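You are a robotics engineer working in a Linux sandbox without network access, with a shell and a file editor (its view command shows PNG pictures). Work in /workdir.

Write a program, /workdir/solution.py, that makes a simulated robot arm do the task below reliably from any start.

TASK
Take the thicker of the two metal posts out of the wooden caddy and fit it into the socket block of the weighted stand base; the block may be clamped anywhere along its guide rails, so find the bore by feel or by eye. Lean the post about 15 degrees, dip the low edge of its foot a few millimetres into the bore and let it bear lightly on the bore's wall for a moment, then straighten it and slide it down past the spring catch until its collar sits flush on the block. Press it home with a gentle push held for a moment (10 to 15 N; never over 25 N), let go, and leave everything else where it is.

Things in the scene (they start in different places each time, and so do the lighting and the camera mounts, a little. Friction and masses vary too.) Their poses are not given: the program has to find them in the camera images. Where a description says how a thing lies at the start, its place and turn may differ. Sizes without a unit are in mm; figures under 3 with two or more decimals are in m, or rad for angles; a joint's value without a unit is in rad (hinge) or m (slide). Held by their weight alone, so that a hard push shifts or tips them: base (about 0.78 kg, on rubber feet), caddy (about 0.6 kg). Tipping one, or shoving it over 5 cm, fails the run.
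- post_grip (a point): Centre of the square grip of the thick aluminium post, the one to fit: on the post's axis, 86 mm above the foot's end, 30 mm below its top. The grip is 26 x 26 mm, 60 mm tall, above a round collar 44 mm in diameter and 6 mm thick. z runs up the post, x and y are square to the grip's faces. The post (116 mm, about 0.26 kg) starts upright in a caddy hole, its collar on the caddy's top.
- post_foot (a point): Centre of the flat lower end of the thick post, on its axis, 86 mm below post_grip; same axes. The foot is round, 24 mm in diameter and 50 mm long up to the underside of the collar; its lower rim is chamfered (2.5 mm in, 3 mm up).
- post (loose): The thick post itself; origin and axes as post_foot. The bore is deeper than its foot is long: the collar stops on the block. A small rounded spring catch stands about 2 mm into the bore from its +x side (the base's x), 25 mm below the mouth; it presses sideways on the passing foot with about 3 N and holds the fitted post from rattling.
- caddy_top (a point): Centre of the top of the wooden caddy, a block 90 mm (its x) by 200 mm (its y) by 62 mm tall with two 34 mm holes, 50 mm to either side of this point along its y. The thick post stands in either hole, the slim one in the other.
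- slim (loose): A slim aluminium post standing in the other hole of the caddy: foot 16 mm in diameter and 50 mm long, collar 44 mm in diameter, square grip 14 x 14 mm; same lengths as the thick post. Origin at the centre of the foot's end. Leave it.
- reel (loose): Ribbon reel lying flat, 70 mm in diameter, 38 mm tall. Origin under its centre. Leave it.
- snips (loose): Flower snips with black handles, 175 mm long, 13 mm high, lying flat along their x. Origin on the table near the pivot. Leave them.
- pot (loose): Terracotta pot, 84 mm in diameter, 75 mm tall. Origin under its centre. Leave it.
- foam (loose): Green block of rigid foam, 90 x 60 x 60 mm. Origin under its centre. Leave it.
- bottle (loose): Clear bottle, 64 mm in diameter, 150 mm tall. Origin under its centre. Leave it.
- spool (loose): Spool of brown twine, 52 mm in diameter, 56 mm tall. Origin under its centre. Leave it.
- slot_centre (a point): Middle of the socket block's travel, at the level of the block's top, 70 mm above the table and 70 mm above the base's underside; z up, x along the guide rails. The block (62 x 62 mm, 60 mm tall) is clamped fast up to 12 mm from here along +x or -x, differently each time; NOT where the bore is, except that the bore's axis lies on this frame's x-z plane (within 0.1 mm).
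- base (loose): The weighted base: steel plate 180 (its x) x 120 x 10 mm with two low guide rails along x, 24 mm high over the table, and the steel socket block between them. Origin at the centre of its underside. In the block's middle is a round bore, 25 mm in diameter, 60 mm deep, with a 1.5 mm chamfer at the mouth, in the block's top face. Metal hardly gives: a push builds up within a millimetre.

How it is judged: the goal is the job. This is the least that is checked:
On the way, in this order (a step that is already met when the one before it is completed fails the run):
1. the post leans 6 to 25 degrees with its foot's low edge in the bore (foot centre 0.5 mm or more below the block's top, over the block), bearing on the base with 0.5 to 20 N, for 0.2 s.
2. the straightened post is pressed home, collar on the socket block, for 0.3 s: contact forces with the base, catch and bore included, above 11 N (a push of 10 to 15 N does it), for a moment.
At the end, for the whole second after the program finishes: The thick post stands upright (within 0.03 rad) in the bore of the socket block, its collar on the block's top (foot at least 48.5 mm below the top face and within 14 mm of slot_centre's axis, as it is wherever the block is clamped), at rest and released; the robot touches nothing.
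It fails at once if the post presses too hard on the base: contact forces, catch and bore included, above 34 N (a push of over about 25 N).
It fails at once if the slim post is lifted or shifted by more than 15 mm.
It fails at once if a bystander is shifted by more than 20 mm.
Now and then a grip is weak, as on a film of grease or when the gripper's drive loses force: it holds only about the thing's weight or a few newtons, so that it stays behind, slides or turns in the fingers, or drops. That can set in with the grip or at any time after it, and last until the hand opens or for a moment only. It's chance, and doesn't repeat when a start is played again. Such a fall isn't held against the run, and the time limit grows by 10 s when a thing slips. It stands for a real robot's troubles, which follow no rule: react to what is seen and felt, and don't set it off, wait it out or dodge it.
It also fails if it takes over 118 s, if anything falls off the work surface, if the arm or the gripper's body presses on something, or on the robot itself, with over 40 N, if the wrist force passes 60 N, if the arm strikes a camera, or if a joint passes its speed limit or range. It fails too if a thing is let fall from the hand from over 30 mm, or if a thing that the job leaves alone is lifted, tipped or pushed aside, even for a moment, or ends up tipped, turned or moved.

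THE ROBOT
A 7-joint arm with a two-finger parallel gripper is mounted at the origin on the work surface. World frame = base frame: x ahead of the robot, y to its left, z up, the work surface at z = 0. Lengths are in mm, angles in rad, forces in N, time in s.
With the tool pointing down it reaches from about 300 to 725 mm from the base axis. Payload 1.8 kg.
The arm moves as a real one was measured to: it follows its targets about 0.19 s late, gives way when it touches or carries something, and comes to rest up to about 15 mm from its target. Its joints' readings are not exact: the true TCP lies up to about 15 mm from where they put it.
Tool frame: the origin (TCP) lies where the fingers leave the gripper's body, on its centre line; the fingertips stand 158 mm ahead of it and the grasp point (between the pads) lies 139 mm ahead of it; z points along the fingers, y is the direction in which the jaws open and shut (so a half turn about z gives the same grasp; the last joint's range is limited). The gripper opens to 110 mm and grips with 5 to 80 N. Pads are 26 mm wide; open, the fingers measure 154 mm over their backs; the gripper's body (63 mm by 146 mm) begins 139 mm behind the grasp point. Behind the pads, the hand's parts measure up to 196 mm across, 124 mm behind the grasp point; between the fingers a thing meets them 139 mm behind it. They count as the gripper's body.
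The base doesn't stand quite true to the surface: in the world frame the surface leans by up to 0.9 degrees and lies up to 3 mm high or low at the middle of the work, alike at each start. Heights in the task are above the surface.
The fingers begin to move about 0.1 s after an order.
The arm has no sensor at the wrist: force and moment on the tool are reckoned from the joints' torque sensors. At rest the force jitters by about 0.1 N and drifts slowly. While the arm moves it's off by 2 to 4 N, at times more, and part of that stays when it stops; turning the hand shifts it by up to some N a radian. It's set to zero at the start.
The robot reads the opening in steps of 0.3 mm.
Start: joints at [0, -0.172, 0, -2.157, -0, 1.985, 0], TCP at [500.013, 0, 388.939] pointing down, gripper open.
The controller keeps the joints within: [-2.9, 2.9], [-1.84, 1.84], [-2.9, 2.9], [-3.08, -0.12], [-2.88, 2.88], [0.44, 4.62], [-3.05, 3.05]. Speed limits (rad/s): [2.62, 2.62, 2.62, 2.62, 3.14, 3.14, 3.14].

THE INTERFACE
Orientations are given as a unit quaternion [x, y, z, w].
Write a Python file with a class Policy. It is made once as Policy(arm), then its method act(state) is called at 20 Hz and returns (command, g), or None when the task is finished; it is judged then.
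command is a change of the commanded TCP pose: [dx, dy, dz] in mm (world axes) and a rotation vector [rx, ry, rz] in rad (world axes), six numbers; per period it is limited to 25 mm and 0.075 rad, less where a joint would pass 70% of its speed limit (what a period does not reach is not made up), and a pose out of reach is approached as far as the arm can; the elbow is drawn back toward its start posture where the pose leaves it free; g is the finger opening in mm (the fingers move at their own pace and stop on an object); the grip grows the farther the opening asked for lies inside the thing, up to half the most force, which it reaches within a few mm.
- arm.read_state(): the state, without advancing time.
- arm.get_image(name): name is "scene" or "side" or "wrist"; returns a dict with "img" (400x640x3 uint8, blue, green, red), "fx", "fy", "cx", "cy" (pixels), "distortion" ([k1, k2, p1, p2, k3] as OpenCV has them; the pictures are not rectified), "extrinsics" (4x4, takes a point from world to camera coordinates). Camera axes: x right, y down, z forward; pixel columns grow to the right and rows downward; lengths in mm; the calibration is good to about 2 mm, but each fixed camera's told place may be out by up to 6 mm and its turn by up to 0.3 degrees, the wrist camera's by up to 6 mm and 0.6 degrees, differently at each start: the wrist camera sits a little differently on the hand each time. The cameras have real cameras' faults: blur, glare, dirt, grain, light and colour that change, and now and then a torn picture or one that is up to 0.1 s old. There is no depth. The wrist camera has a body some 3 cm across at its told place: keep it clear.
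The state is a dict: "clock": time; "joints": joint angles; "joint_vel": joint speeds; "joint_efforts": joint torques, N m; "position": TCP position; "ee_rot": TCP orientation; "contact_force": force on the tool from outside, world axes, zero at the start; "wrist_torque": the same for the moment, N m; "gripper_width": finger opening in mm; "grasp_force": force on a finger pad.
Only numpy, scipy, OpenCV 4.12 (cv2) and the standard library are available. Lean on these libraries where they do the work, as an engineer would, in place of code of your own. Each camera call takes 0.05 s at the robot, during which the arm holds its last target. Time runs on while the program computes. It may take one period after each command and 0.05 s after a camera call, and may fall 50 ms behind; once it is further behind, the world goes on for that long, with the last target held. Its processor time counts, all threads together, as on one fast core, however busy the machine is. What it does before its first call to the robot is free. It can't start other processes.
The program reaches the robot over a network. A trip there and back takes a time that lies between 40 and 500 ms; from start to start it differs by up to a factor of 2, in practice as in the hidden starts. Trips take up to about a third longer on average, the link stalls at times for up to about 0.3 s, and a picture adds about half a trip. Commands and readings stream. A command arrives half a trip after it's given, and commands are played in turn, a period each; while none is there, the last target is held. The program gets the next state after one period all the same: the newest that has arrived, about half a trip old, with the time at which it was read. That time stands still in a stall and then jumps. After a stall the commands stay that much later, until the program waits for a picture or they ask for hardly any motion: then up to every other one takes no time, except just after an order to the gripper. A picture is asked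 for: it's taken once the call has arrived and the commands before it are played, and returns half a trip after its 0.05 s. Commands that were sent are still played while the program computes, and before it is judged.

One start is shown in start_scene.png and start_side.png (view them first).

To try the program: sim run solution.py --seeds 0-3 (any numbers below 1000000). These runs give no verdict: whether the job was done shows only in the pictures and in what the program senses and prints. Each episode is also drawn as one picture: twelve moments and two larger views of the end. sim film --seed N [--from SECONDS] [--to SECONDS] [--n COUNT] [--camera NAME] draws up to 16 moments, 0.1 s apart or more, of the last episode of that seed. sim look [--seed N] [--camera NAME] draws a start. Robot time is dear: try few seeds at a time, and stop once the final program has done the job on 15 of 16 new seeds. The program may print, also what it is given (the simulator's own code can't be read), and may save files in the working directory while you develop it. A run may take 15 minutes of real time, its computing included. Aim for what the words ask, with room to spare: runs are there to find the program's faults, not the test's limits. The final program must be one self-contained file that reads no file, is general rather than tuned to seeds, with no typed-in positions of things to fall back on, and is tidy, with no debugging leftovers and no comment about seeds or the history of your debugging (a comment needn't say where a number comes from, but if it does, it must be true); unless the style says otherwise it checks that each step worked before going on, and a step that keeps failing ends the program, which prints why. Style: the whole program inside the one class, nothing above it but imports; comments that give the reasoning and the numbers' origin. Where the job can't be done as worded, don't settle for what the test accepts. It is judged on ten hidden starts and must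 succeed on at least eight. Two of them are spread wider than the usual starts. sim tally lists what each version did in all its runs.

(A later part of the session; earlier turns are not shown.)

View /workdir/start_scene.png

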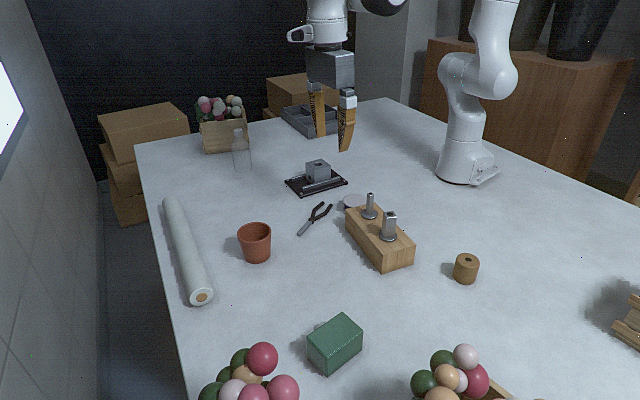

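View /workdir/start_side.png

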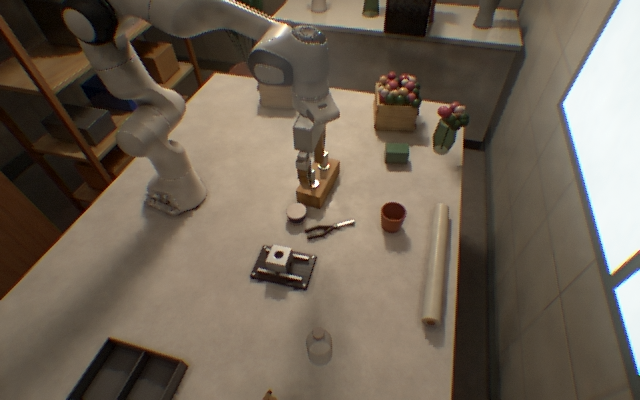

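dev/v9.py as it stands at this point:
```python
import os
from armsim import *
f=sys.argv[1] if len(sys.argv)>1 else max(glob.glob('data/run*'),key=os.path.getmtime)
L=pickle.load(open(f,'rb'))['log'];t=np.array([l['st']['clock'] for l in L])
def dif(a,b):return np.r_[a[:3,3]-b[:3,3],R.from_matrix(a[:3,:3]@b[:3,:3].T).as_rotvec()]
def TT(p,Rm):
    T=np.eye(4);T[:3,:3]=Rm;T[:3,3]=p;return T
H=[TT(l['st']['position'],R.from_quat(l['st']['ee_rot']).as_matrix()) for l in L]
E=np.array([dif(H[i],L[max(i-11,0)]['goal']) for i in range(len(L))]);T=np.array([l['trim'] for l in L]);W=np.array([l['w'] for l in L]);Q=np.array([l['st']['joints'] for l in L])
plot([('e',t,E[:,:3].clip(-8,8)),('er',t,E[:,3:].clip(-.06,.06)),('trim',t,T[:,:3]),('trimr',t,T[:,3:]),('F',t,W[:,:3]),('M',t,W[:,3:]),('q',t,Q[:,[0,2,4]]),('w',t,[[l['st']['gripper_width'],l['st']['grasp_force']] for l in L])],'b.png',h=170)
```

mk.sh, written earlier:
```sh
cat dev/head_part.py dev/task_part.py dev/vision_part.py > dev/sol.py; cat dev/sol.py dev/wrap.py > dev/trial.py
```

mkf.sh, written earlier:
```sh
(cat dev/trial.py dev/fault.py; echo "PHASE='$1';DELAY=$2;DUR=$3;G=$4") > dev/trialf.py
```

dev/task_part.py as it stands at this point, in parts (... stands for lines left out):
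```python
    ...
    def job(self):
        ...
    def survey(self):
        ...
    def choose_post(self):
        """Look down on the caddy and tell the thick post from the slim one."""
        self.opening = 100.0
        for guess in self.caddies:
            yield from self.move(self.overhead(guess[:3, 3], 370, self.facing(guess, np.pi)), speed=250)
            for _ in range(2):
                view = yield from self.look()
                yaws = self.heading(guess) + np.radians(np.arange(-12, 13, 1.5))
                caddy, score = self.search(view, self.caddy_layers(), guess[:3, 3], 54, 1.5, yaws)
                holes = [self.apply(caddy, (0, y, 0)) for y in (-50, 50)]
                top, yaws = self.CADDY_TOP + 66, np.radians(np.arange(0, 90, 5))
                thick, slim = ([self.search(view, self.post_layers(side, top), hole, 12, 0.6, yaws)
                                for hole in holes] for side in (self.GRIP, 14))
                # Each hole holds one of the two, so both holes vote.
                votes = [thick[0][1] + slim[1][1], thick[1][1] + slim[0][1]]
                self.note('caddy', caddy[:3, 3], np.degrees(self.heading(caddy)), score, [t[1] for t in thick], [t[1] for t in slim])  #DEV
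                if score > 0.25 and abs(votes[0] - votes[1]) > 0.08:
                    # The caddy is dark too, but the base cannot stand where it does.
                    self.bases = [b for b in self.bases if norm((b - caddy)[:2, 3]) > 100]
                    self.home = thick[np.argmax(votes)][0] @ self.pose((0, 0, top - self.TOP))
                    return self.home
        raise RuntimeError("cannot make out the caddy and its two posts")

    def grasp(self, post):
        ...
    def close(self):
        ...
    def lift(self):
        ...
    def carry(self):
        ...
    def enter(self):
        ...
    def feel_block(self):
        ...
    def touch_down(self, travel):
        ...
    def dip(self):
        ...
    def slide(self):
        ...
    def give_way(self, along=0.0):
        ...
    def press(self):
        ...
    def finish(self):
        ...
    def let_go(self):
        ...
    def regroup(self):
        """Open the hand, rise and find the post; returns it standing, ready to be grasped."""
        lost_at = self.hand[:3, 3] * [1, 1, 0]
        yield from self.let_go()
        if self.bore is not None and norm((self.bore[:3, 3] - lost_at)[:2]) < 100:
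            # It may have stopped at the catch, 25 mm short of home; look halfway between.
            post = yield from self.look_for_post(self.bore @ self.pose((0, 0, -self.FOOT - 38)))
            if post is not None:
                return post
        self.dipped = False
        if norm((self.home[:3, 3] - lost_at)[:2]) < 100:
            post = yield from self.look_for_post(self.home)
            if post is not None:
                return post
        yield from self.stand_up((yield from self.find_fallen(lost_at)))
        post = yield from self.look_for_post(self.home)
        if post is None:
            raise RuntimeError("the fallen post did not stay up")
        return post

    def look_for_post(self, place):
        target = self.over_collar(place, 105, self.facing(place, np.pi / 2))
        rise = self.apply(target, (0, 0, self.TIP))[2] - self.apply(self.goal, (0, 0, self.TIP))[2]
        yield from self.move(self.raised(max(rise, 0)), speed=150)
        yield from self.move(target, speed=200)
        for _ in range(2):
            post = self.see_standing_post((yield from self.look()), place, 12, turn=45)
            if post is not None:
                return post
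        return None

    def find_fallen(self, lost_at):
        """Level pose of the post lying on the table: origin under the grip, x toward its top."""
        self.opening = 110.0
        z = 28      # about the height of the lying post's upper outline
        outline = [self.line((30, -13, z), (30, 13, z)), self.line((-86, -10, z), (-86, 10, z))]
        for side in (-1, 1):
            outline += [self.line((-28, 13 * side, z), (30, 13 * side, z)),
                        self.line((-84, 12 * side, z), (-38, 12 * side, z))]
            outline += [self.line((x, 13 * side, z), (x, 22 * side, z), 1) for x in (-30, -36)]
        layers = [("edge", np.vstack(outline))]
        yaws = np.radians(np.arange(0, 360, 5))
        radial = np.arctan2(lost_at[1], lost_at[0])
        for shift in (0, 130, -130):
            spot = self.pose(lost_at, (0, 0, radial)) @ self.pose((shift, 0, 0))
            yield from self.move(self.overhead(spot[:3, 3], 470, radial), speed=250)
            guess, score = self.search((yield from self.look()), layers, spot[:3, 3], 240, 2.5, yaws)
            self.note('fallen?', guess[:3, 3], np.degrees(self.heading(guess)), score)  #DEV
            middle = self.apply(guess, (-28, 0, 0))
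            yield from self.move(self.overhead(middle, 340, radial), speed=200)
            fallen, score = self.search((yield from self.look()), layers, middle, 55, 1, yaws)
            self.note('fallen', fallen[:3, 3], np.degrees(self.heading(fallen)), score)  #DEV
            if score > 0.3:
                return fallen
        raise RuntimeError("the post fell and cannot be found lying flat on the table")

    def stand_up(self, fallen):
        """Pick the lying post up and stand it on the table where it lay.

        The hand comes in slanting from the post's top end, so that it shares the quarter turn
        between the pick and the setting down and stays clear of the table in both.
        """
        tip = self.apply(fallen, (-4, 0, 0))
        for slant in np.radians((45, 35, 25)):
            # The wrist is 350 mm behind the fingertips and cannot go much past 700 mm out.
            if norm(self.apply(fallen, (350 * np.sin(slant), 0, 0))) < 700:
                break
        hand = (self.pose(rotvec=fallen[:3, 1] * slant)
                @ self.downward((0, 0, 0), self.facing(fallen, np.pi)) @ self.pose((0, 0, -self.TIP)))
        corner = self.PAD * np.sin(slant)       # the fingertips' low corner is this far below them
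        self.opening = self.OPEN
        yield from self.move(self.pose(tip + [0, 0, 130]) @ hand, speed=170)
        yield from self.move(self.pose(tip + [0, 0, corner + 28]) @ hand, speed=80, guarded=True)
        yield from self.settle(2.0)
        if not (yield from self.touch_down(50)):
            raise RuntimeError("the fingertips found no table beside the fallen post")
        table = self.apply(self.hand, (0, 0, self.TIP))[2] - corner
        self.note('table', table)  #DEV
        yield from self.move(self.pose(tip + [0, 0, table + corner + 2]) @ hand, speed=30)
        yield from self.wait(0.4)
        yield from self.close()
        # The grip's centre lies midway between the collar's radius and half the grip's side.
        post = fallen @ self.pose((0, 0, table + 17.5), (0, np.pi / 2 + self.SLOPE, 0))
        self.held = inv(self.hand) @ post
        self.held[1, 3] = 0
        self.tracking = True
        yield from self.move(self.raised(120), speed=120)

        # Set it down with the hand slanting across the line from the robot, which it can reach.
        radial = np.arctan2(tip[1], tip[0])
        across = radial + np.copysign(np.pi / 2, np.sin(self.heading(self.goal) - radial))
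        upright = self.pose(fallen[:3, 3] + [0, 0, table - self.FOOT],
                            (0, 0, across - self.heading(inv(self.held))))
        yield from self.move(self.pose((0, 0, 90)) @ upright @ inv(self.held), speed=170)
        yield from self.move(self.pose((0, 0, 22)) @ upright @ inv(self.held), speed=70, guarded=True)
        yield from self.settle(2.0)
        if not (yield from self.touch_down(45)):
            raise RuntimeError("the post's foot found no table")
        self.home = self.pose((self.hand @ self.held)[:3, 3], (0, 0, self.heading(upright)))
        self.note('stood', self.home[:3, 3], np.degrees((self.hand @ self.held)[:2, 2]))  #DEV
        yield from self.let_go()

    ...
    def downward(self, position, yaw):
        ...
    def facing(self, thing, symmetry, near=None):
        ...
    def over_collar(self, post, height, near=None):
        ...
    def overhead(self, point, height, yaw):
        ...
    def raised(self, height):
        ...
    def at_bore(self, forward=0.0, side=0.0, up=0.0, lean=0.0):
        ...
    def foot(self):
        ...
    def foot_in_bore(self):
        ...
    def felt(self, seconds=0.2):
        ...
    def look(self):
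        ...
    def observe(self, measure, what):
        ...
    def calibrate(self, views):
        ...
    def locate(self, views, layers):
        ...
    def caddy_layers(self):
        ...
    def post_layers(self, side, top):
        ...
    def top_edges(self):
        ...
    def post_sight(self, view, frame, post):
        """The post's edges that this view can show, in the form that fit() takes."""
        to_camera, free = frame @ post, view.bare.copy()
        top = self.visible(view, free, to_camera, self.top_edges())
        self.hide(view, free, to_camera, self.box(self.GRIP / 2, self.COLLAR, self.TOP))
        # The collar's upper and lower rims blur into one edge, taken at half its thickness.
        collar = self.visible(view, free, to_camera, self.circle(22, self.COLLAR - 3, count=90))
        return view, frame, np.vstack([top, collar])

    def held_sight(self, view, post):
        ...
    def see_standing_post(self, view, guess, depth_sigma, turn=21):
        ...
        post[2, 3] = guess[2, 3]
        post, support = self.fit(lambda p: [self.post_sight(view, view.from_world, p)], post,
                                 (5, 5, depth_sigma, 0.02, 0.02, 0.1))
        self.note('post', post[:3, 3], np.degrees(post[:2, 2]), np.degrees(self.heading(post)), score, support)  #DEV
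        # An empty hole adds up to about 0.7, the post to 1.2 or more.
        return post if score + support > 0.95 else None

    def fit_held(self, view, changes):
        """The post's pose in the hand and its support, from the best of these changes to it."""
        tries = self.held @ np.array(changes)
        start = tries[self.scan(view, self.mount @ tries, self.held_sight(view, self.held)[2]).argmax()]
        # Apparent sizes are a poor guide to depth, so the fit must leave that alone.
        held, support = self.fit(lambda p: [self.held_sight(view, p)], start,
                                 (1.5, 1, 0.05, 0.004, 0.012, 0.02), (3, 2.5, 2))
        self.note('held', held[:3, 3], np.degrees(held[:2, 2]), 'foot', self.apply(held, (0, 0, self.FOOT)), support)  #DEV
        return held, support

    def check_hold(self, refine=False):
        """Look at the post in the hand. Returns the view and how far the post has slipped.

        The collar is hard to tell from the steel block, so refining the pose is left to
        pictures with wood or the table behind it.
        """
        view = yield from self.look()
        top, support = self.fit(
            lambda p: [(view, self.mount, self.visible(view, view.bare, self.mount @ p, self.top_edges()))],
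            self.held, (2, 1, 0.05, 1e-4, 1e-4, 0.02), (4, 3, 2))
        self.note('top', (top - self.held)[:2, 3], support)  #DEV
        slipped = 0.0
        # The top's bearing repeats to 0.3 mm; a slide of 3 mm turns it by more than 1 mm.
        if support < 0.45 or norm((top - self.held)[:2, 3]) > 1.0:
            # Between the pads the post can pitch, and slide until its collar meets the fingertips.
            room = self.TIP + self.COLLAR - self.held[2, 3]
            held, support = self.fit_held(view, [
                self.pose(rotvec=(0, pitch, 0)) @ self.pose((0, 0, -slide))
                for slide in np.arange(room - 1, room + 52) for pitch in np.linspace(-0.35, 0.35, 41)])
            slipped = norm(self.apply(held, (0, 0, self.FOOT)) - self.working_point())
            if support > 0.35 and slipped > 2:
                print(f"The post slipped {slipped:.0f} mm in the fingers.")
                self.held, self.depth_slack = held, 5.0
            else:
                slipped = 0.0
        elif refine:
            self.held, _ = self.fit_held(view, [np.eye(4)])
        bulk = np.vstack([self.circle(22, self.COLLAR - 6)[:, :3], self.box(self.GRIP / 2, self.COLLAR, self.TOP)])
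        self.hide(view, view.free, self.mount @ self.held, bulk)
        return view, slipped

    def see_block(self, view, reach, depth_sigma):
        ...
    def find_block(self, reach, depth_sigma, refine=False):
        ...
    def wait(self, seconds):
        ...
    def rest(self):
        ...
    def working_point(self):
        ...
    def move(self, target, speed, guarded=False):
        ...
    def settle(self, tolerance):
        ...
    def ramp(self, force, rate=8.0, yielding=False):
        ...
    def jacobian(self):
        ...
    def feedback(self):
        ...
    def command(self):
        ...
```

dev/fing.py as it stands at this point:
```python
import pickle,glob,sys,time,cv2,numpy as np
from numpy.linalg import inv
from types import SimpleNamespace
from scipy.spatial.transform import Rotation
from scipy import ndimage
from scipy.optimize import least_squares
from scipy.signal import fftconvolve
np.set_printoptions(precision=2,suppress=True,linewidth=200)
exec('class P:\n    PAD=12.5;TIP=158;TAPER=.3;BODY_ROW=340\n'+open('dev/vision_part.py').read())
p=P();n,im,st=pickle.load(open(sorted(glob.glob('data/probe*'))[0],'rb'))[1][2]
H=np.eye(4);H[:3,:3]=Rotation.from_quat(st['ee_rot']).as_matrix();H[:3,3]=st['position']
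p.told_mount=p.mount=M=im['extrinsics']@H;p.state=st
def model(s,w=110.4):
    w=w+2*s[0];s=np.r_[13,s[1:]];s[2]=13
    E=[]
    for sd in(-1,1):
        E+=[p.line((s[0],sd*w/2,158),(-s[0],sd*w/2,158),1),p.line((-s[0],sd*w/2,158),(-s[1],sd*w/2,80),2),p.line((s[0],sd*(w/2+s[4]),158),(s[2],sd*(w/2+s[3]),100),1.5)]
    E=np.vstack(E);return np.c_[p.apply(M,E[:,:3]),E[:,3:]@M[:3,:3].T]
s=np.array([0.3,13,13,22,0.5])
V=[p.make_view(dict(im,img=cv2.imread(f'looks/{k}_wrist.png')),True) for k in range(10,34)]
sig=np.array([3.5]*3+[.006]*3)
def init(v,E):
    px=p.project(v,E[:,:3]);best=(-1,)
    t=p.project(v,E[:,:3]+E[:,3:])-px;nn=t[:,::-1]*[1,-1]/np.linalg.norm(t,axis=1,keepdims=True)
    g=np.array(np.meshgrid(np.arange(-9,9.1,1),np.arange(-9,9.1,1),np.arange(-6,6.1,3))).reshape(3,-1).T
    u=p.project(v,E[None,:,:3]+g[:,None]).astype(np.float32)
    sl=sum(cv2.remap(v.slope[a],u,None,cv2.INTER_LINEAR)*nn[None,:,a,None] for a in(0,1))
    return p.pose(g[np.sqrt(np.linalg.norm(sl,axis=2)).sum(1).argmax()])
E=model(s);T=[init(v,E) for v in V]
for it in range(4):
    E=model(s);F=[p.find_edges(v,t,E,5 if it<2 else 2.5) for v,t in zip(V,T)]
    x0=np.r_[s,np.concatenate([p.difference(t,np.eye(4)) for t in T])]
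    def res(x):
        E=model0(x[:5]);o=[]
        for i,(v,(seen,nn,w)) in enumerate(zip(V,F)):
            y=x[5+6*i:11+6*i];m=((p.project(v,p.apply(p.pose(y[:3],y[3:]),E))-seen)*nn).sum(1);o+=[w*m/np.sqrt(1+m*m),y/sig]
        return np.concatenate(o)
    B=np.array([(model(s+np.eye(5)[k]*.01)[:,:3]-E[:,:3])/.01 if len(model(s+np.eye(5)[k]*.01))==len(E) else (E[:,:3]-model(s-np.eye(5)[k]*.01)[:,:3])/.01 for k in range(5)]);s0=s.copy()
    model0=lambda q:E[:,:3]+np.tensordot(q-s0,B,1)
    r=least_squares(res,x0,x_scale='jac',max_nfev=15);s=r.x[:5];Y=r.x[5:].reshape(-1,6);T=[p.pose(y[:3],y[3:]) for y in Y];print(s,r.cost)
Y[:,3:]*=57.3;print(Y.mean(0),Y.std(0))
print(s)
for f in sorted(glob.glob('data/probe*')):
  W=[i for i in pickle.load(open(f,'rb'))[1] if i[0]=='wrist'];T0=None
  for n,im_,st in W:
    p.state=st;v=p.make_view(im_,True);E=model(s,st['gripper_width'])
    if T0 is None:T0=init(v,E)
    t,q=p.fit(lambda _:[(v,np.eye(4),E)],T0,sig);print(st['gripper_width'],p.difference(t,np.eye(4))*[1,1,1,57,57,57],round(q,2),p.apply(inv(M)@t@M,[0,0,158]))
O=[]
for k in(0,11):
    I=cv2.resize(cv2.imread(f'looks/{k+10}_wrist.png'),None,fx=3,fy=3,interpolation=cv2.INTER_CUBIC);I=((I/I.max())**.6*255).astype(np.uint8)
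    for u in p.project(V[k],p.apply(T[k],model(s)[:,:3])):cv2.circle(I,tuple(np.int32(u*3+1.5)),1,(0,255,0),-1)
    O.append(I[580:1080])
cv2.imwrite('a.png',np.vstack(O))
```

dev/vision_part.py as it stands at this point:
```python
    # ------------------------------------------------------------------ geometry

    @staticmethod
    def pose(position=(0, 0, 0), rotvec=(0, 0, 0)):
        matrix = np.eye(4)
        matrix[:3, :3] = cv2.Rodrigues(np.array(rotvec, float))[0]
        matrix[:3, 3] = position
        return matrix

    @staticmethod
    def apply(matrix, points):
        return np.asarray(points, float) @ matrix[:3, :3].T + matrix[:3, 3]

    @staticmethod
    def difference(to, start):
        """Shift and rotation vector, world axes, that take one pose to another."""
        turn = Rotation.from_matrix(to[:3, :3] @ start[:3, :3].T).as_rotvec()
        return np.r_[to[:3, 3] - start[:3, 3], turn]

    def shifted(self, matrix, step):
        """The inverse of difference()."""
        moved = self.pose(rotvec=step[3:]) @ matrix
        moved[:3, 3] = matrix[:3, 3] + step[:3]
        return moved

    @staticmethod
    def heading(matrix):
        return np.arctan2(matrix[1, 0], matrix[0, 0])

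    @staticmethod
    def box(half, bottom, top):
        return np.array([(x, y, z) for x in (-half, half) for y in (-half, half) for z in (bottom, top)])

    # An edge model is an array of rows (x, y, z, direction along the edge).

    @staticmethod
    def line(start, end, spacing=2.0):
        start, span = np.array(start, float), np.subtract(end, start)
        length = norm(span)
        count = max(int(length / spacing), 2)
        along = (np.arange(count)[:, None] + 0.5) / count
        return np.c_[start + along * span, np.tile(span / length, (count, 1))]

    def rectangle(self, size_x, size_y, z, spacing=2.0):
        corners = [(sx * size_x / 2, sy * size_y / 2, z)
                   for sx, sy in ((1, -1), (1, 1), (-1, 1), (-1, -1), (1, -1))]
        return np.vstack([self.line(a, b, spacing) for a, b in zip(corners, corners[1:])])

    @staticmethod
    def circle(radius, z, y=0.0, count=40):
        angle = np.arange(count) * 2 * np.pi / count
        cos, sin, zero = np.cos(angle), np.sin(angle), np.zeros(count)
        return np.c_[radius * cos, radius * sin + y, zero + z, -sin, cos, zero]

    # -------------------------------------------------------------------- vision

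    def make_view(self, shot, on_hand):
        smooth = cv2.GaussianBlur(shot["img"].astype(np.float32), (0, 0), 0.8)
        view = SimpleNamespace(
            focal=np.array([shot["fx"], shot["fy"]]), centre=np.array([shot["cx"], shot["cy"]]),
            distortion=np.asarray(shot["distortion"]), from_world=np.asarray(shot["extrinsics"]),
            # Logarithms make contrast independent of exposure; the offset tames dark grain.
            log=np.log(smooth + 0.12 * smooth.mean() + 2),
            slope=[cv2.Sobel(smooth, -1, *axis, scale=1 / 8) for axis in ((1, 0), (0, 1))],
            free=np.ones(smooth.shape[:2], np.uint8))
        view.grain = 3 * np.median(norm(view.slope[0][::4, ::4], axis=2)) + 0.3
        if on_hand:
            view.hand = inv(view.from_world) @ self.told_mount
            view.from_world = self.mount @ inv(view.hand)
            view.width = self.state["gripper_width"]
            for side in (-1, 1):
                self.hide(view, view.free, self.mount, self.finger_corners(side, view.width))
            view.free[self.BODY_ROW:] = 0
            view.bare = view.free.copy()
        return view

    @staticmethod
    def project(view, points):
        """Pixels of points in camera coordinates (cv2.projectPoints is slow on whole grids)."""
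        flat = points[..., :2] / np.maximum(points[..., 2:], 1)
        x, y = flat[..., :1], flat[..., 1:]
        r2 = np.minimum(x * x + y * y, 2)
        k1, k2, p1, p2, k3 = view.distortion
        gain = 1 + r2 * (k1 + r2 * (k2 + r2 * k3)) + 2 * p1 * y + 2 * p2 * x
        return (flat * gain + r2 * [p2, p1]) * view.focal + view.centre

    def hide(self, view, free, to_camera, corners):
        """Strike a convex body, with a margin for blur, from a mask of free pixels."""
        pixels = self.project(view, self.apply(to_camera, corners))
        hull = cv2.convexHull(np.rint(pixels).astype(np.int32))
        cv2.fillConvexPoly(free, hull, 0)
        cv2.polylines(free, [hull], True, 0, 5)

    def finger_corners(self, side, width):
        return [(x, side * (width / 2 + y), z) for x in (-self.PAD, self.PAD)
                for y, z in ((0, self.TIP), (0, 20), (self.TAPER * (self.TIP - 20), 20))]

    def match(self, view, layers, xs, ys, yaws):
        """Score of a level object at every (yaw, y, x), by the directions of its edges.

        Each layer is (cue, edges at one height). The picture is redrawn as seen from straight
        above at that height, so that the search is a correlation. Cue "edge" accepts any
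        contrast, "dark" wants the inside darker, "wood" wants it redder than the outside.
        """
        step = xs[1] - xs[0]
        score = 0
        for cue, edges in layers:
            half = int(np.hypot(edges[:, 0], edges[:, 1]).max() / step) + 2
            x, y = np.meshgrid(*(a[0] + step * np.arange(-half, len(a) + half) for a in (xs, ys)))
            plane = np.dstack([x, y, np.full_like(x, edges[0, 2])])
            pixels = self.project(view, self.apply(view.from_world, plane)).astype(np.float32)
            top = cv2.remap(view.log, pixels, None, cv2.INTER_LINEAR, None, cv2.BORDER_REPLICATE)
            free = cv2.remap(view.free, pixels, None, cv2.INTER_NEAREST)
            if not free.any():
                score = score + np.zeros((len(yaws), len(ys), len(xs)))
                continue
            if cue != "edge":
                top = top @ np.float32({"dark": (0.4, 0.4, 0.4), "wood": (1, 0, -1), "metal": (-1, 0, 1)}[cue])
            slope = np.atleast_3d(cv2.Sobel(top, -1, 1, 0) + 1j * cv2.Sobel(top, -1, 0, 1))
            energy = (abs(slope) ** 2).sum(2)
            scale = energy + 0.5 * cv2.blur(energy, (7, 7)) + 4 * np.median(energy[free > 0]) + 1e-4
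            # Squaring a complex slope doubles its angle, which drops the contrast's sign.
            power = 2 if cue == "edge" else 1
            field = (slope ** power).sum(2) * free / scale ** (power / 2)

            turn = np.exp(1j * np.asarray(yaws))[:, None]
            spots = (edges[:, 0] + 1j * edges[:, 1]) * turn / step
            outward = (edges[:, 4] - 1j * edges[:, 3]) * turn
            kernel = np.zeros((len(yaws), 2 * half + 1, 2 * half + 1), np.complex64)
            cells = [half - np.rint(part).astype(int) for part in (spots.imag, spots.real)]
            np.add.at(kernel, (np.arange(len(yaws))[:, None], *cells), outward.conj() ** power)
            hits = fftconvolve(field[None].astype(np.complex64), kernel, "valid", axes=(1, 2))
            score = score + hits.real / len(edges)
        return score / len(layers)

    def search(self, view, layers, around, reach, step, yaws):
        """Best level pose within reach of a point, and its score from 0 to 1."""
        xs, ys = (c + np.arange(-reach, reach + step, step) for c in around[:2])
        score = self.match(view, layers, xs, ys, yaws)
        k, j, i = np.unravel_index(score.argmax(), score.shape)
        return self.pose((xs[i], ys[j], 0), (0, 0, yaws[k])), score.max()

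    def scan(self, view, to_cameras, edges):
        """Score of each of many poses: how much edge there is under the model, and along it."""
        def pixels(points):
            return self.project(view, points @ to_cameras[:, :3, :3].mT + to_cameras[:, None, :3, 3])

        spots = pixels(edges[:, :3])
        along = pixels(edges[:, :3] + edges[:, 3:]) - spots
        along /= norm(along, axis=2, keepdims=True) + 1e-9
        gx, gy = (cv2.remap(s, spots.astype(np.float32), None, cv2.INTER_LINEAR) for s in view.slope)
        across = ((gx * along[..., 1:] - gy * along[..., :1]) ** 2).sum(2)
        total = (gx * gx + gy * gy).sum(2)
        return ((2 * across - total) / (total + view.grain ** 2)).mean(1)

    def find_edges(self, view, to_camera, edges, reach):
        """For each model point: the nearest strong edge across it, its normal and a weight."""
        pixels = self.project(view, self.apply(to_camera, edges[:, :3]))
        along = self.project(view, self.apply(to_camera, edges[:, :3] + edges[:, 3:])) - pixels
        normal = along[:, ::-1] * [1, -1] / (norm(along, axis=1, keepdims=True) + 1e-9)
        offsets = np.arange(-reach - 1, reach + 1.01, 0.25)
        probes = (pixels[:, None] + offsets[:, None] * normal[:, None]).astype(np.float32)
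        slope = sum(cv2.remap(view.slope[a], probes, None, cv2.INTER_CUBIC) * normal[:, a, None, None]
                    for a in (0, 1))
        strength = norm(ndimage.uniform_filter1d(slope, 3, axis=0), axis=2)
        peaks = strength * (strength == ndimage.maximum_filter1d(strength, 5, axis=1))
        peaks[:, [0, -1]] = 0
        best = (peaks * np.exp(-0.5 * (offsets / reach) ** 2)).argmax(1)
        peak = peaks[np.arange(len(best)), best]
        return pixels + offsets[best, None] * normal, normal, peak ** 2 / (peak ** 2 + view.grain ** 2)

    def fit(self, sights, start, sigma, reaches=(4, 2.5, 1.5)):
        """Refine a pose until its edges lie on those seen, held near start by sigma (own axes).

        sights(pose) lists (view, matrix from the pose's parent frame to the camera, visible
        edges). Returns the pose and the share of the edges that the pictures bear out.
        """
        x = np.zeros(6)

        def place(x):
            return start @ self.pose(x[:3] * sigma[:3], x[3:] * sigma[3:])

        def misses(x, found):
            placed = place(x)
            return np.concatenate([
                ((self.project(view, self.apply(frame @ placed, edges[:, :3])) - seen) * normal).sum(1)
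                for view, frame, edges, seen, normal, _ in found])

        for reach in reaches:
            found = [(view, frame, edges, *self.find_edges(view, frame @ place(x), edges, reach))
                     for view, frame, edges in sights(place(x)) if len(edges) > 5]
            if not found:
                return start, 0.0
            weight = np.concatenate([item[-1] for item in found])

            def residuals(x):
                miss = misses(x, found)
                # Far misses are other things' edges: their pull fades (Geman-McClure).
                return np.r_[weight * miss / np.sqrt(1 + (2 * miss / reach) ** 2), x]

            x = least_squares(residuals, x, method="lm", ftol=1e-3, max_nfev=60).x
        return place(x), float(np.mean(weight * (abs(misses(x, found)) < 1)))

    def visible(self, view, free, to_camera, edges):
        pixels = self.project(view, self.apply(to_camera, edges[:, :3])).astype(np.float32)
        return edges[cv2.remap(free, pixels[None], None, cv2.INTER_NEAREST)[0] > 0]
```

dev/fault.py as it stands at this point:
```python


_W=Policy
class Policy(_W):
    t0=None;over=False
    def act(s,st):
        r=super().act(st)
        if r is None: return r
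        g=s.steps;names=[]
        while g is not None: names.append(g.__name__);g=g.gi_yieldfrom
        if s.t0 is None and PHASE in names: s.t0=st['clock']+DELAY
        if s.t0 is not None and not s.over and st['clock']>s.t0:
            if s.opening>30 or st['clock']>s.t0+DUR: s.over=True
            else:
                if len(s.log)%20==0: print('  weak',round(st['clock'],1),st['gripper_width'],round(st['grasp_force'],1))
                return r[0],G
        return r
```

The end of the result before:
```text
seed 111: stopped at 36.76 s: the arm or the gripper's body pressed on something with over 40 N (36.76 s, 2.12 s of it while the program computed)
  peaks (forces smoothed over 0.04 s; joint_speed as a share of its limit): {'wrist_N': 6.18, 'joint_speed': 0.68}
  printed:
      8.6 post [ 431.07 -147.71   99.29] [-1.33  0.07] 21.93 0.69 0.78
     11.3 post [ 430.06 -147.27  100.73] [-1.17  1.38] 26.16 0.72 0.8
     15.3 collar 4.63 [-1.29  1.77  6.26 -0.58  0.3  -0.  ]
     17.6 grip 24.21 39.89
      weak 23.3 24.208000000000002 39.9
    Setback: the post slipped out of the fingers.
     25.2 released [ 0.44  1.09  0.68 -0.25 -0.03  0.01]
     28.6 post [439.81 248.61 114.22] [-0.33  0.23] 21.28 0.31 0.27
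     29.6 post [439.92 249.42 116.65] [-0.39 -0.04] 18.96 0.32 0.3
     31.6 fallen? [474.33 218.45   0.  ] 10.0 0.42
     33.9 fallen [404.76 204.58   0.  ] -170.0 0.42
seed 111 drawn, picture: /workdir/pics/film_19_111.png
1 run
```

```bash
cd /workdir; sim film --seed 111 --from 29.5 --to 36.8 --n 8 --camera wrist; ls -t data | head -2
```

View /workdir/pics/film_19_111.png

```text
picture: /workdir/pics/part_1_111.png
run_225289343.pkl
run_225234987.pkl
```

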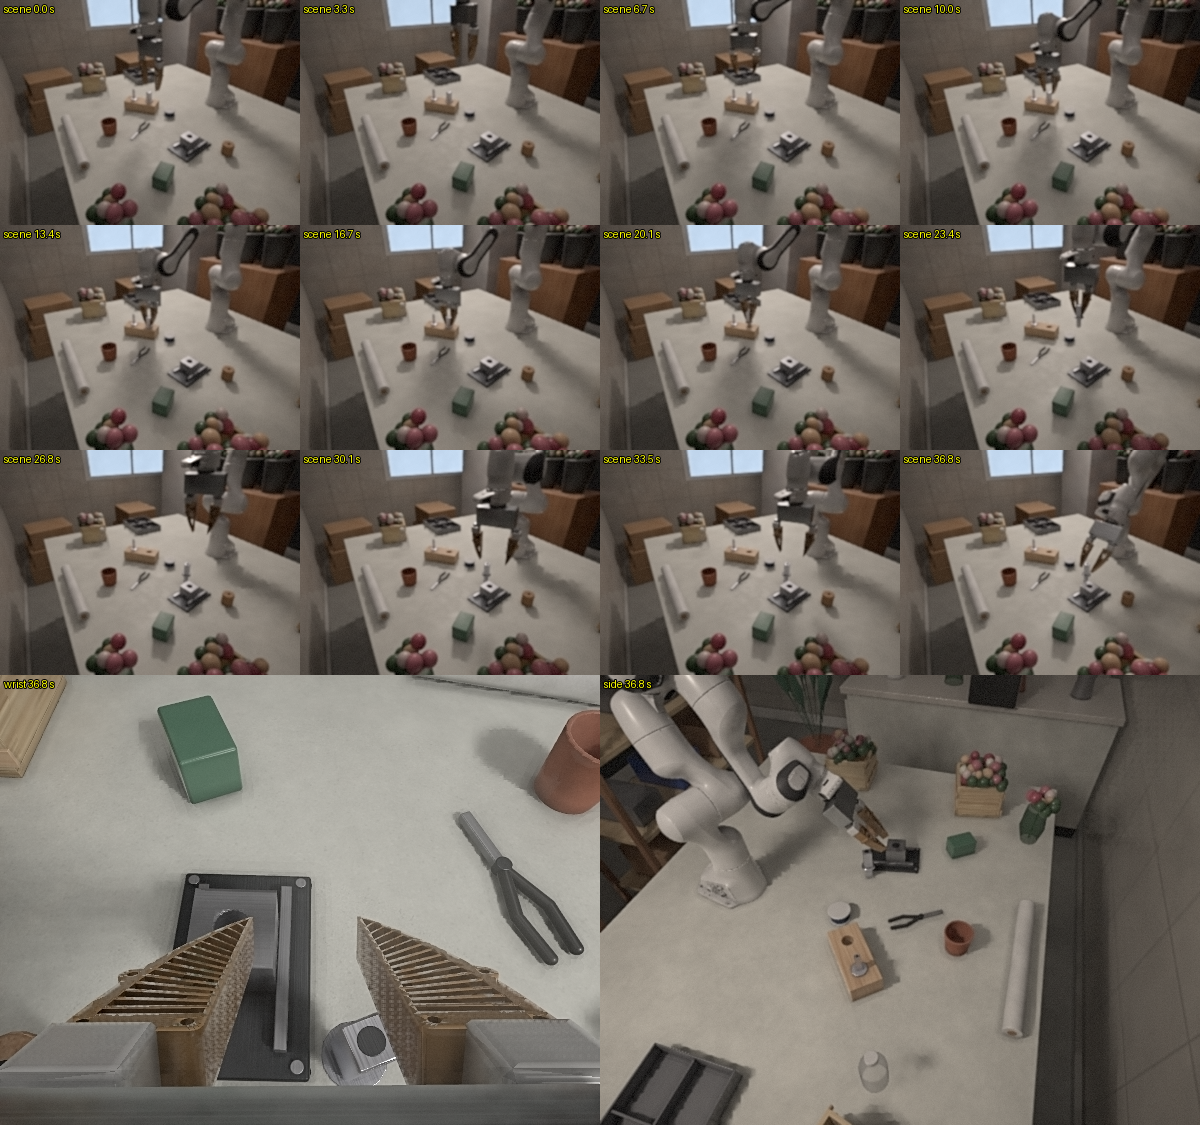

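```bash
cd /workdir; python3 - <<'E'
s=open('dev/task_part.py').read()
def rep(a,b,new):
    global s
    i=s.index(a);j=s.index(b,i);s=s[:i]+new+s[j:]
rep("        self.dipped = False\n        if norm((self.home","    def look_for_post(",'''        self.dipped = False
        if norm((self.home[:3, 3] - lost_at)[:2]) < 60:
            post = yield from self.look_for_post(self.home)
            if post is not None:
                return post
        return (yield from self.recover_fallen(lost_at))

''')
s=s.replace("norm((self.bore[:3, 3] - lost_at)[:2]) < 100","norm((self.bore[:3, 3] - lost_at)[:2]) < 50")
rep("    def find_fallen(","    def stand_up(",'''    def recover_fallen(self, lost_at):
        """Search the table around where the post fell; it may have landed standing or lying."""
        radial = np.arctan2(lost_at[1], lost_at[0])
        for shift in (0, 130, -130):
            self.opening = 110.0
            spot = np.clip(norm(lost_at) + shift, 375, 720) * lost_at / norm(lost_at)
            yield from self.move(self.overhead(spot, 470, radial), speed=250)
            view = yield from self.look()
            self.hide(view, view.free, view.from_world @ self.slim, self.box(16, 16, 62, 128))
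            top = self.TOP - self.FOOT
            standing, score = self.search(view, self.post_layers(self.GRIP, top), spot, 220, 1.2,
                                          np.radians(np.arange(0, 90, 10)))
            self.note('standing?', standing[:3, 3], score)  #DEV
            self.home = standing @ self.pose((0, 0, -self.FOOT))
            post = (yield from self.look_for_post(self.home)) if score > 0.4 else None
            if post is not None:
                return post
            guess, _ = self.see_lying_post(view, spot, 240, 2.5)
            middle = self.apply(guess, (-28, 0, 0))
            self.opening = 110.0
            yield from self.move(self.overhead(middle, 350, radial), speed=200)
            lying, score = self.see_lying_post((yield from self.look()), middle, 55, 1)
            if score > 0.33:
                yield from self.stand_up(lying)
                post = yield from self.look_for_post(self.home)
                if post is None:
                    raise RuntimeError("the fallen post did not stay up")
                return post
        raise RuntimeError("the post fell and cannot be found on the open table")

''')
rep("        for slant in np.radians((45","        hand = (self.pose",'''        # The wrist is 350 mm behind the fingertips; nearer than 300 mm to the base axis it
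        # would meet the arm, and much past 700 mm it cannot go.
        slants = [slant for slant in np.radians((45, 35, 25))
                  if 300 < norm(self.apply(fallen, (350 * np.sin(slant), 0, 0))) < 700]
        if not slants:
            raise RuntimeError("the fallen post lies where the hand cannot stand it up")
        slant = slants[0]
''')
s=s.replace("self.pose(tip + [0, 0, 130]) @ hand, speed=170","self.pose(tip + [0, 0, 150]) @ hand, speed=120")
s=s.replace("upright @ inv(self.held), speed=170","upright @ inv(self.held), speed=140")
s=s.replace("    def fit_held(",'''    def see_lying_post(self, view, around, reach, step):
        """Level pose of a post lying on the table (origin under the grip, x to its top); score."""
        # The rails and the wood's grain would pass for the post's long sides.
        self.hide(view, view.free, view.from_world @ self.bases[0], self.box(90, 60, 0, 24))
        self.hide(view, view.free, view.from_world @ self.caddy, self.box(45, 100, 0, self.CADDY_TOP))
        z = 28      # about the height of the lying post's outline
        sides, ends = [], [self.line((30, -13, z), (30, 13, z)), self.line((-86, -10, z), (-86, 10, z))]
        for side in (-1, 1):
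            sides += [self.line((-28, 13 * side, z), (30, 13 * side, z)),
                      self.line((-84, 12 * side, z), (-38, 12 * side, z))]
            ends += [self.line((x, 13 * side, z), (x, 22 * side, z)) for x in (-30, -36)]
        lying, score = self.search(view, [("edge", np.vstack(sides)), ("edge", np.vstack(ends))],
                                   around, reach, step, np.radians(np.arange(0, 360, 5)))
        self.note('lying', lying[:3, 3], np.degrees(self.heading(lying)), score)  #DEV
        return lying, score

    def fit_held(''')
s=s.replace("self.box(self.GRIP / 2, self.COLLAR, self.TOP)","self.box(13, 13, self.COLLAR, self.TOP)")
s=s.replace("""                    self.home = thick[np.argmax(votes)][0] @ self.pose((0, 0, top - self.TOP))
""","""                    self.caddy, self.slim = caddy, slim[np.argmin(votes)][0]
                    self.home = thick[np.argmax(votes)][0] @ self.pose((0, 0, top - self.TOP))
""")
open('dev/task_part.py','w').write(s)
s=open('dev/vision_part.py').read()
s=s.replace("def box(half, bottom, top):\n        return np.array([(x, y, z) for x in (-half, half) for y in (-half, half) for z in (bottom, top)])","def box(half_x, half_y, bottom, top):\n        return np.array([(x, y, z) for x in (-half_x, half_x) for y in (-half_y, half_y)\n                         for z in (bottom, top)])")
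open('dev/vision_part.py','w').write(s)
s=open('dev/fault.py').read()
s=s.replace("        if r is None: return r\n","""        if r is None: return r
        if s.over and len(s.imgs)>getattr(s,'nsaved',0):
            s.nsaved=len(s.imgs);_pk.dump((s.imgs[-1],s.mount,s.told_mount,s.caddy,s.bases,s.slim),open(f'data/shot_{int(_t.time())%10**6}_{s.nsaved}.pkl','wb'))
""")
open('dev/fault.py','w').write(s)
E
sh dev/mk.sh; F='locate|settle|  *[0-9.]+ (mount|caddy|hover|top|held) '; sh dev/mkf.sh carry 0.9 0.6 28; sim run dev/trialf.py --seeds 111 | grep -vE "$F"
```

```text
seed 111: ran (63.05 s, 2.82 s of it while the program computed)
  peaks (forces smoothed over 0.04 s; joint_speed as a share of its limit): {'wrist_N': 6.02, 'joint_speed': 0.41}
  printed:
      8.6 post [ 430.77 -147.94   98.18] [-1.35  0.56] 23.79 0.66 0.8
     11.4 post [ 430.  -147.4  100.3] [-1.31  1.4 ] 26.33 0.74 0.84
     15.1 collar 5.05 [-1.1   1.83  6.13 -0.49  0.39  0.  ]
     17.4 grip 24.21 39.88
      weak 22.4 24.208000000000002 39.9
    Setback: the post slipped out of the fingers.
     24.3 released [-0.52  0.52  0.91 -0.13 -0.08 -0.01]
     27.2 standing? [453.72 247.8    0.  ] 0.38
     27.2 lying [380.42 134.8    0.  ] 120.0 0.36
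     29.7 lying [377.42 137.55   0.  ] 120.0 0.41
     40.6 table -0.76
     42.7 grip 23.94 39.86
     54.6 stood [377.86 138.72  74.44] [ 0.17 -0.3 ]
     55.6 released [-1.75 -0.2  -0.36 -1.65 -0.87 -0.29]
     60.5 post [368.4  137.94  73.17] [ 0.06 -0.02] 106.9 0.16 0.07
     61.6 post [368.13 138.28  73.7 ] [ 0.1  -0.02] 103.84 0.16 0.08
    Stopped: the fallen post did not stay up.
    data/run_225519450.pkl
seed 111 drawn, picture: /workdir/pics/film_20_111.png
1 run
```

```bash
cd /workdir; python3 dev/v9.py; sim film --seed 111 --from 37 --to 60 --n 16 --camera side;  sim film --seed 111 --from 37 --to 60 --n 16 --camera wrist
```

View /workdir/pics/part_2_111.png

View /workdir/pics/part_3_111.png

View /workdir/b.png

```text
picture: /workdir/pics/part_2_111.png
picture: /workdir/pics/part_3_111.png
```

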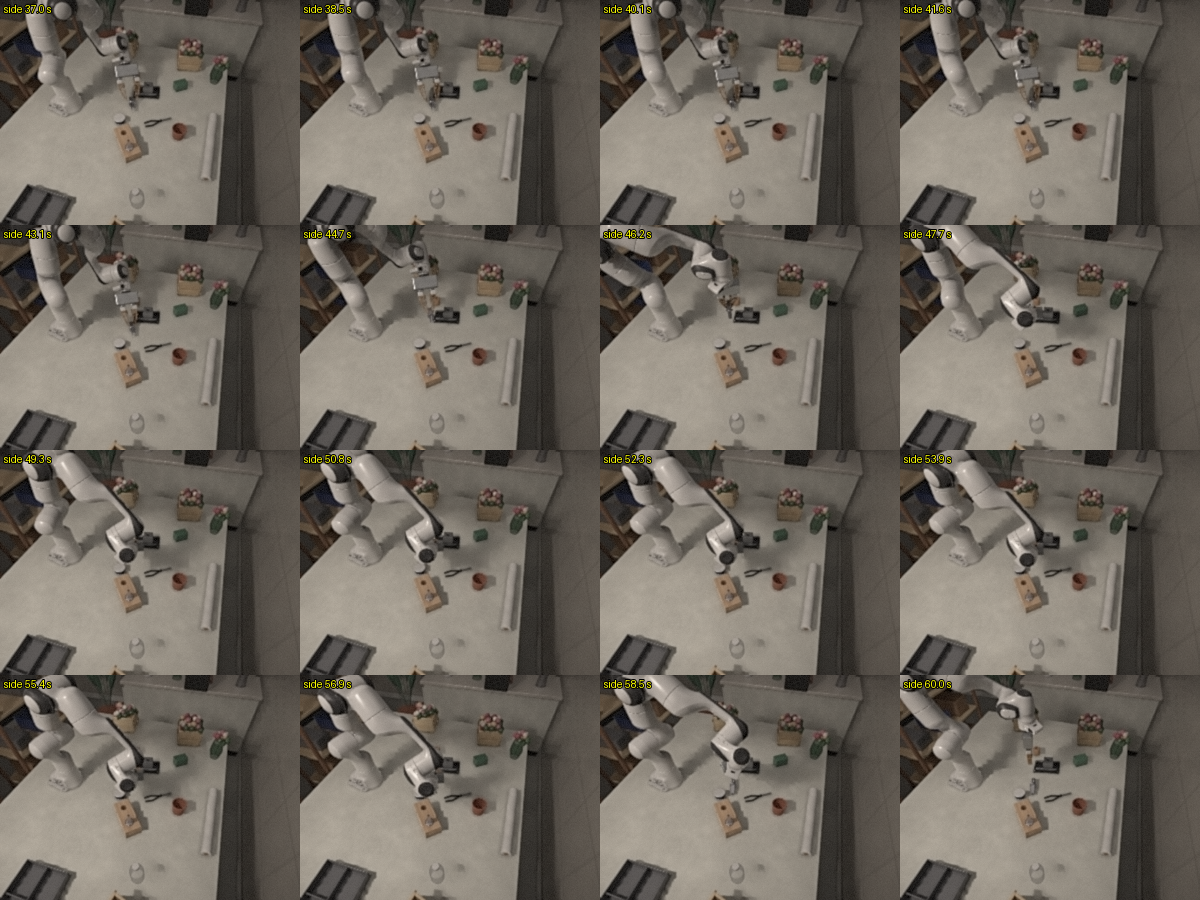

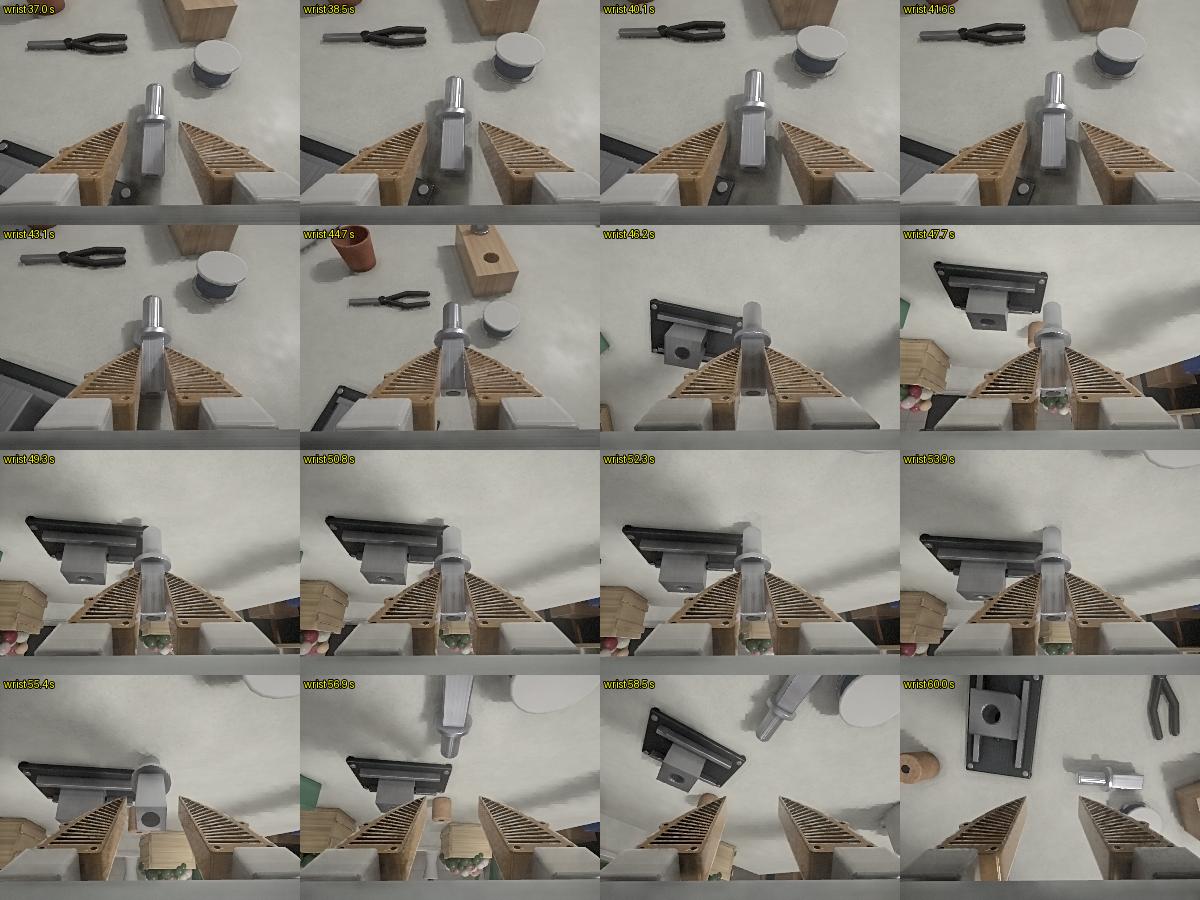

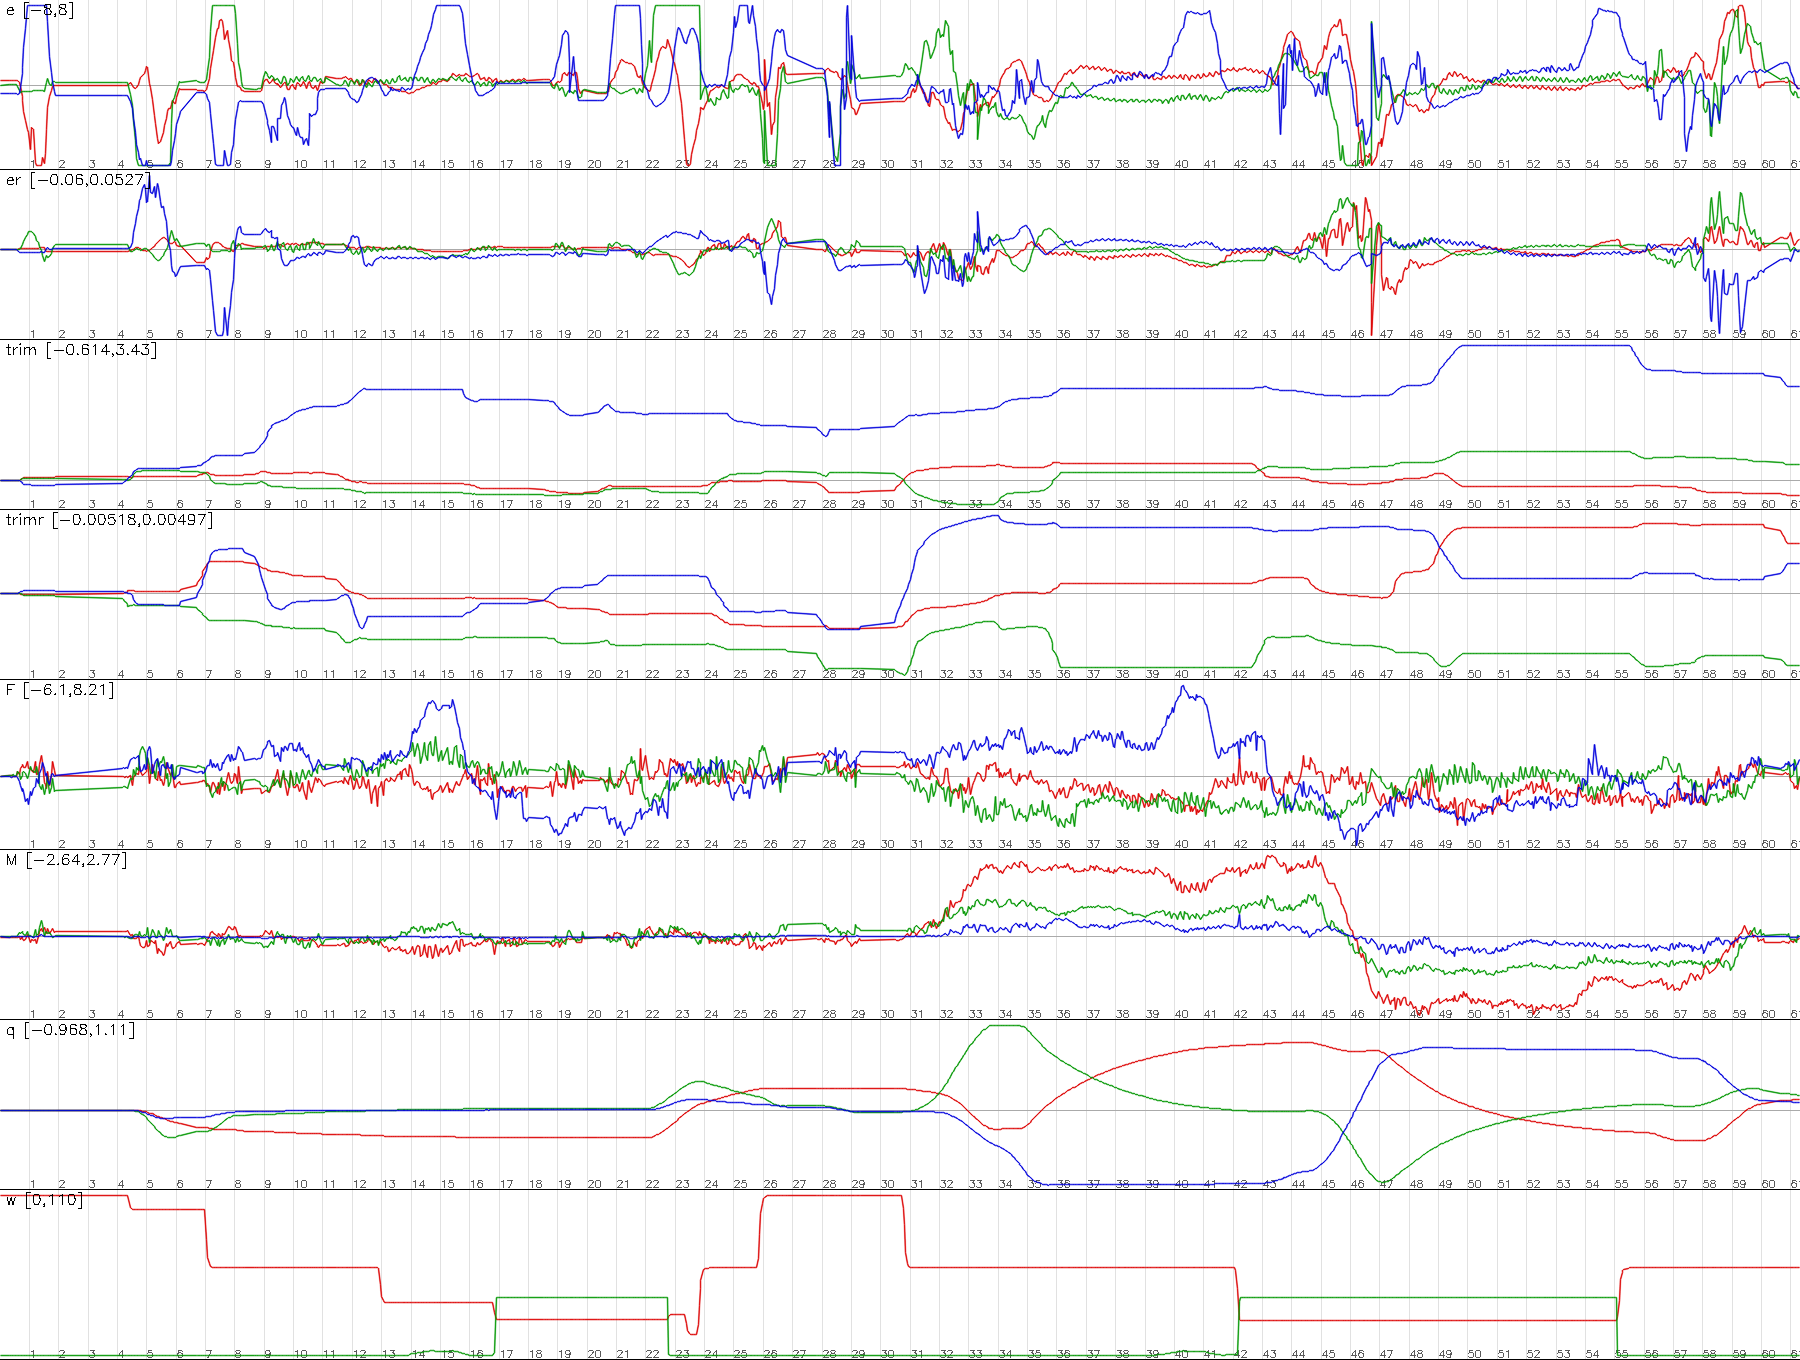

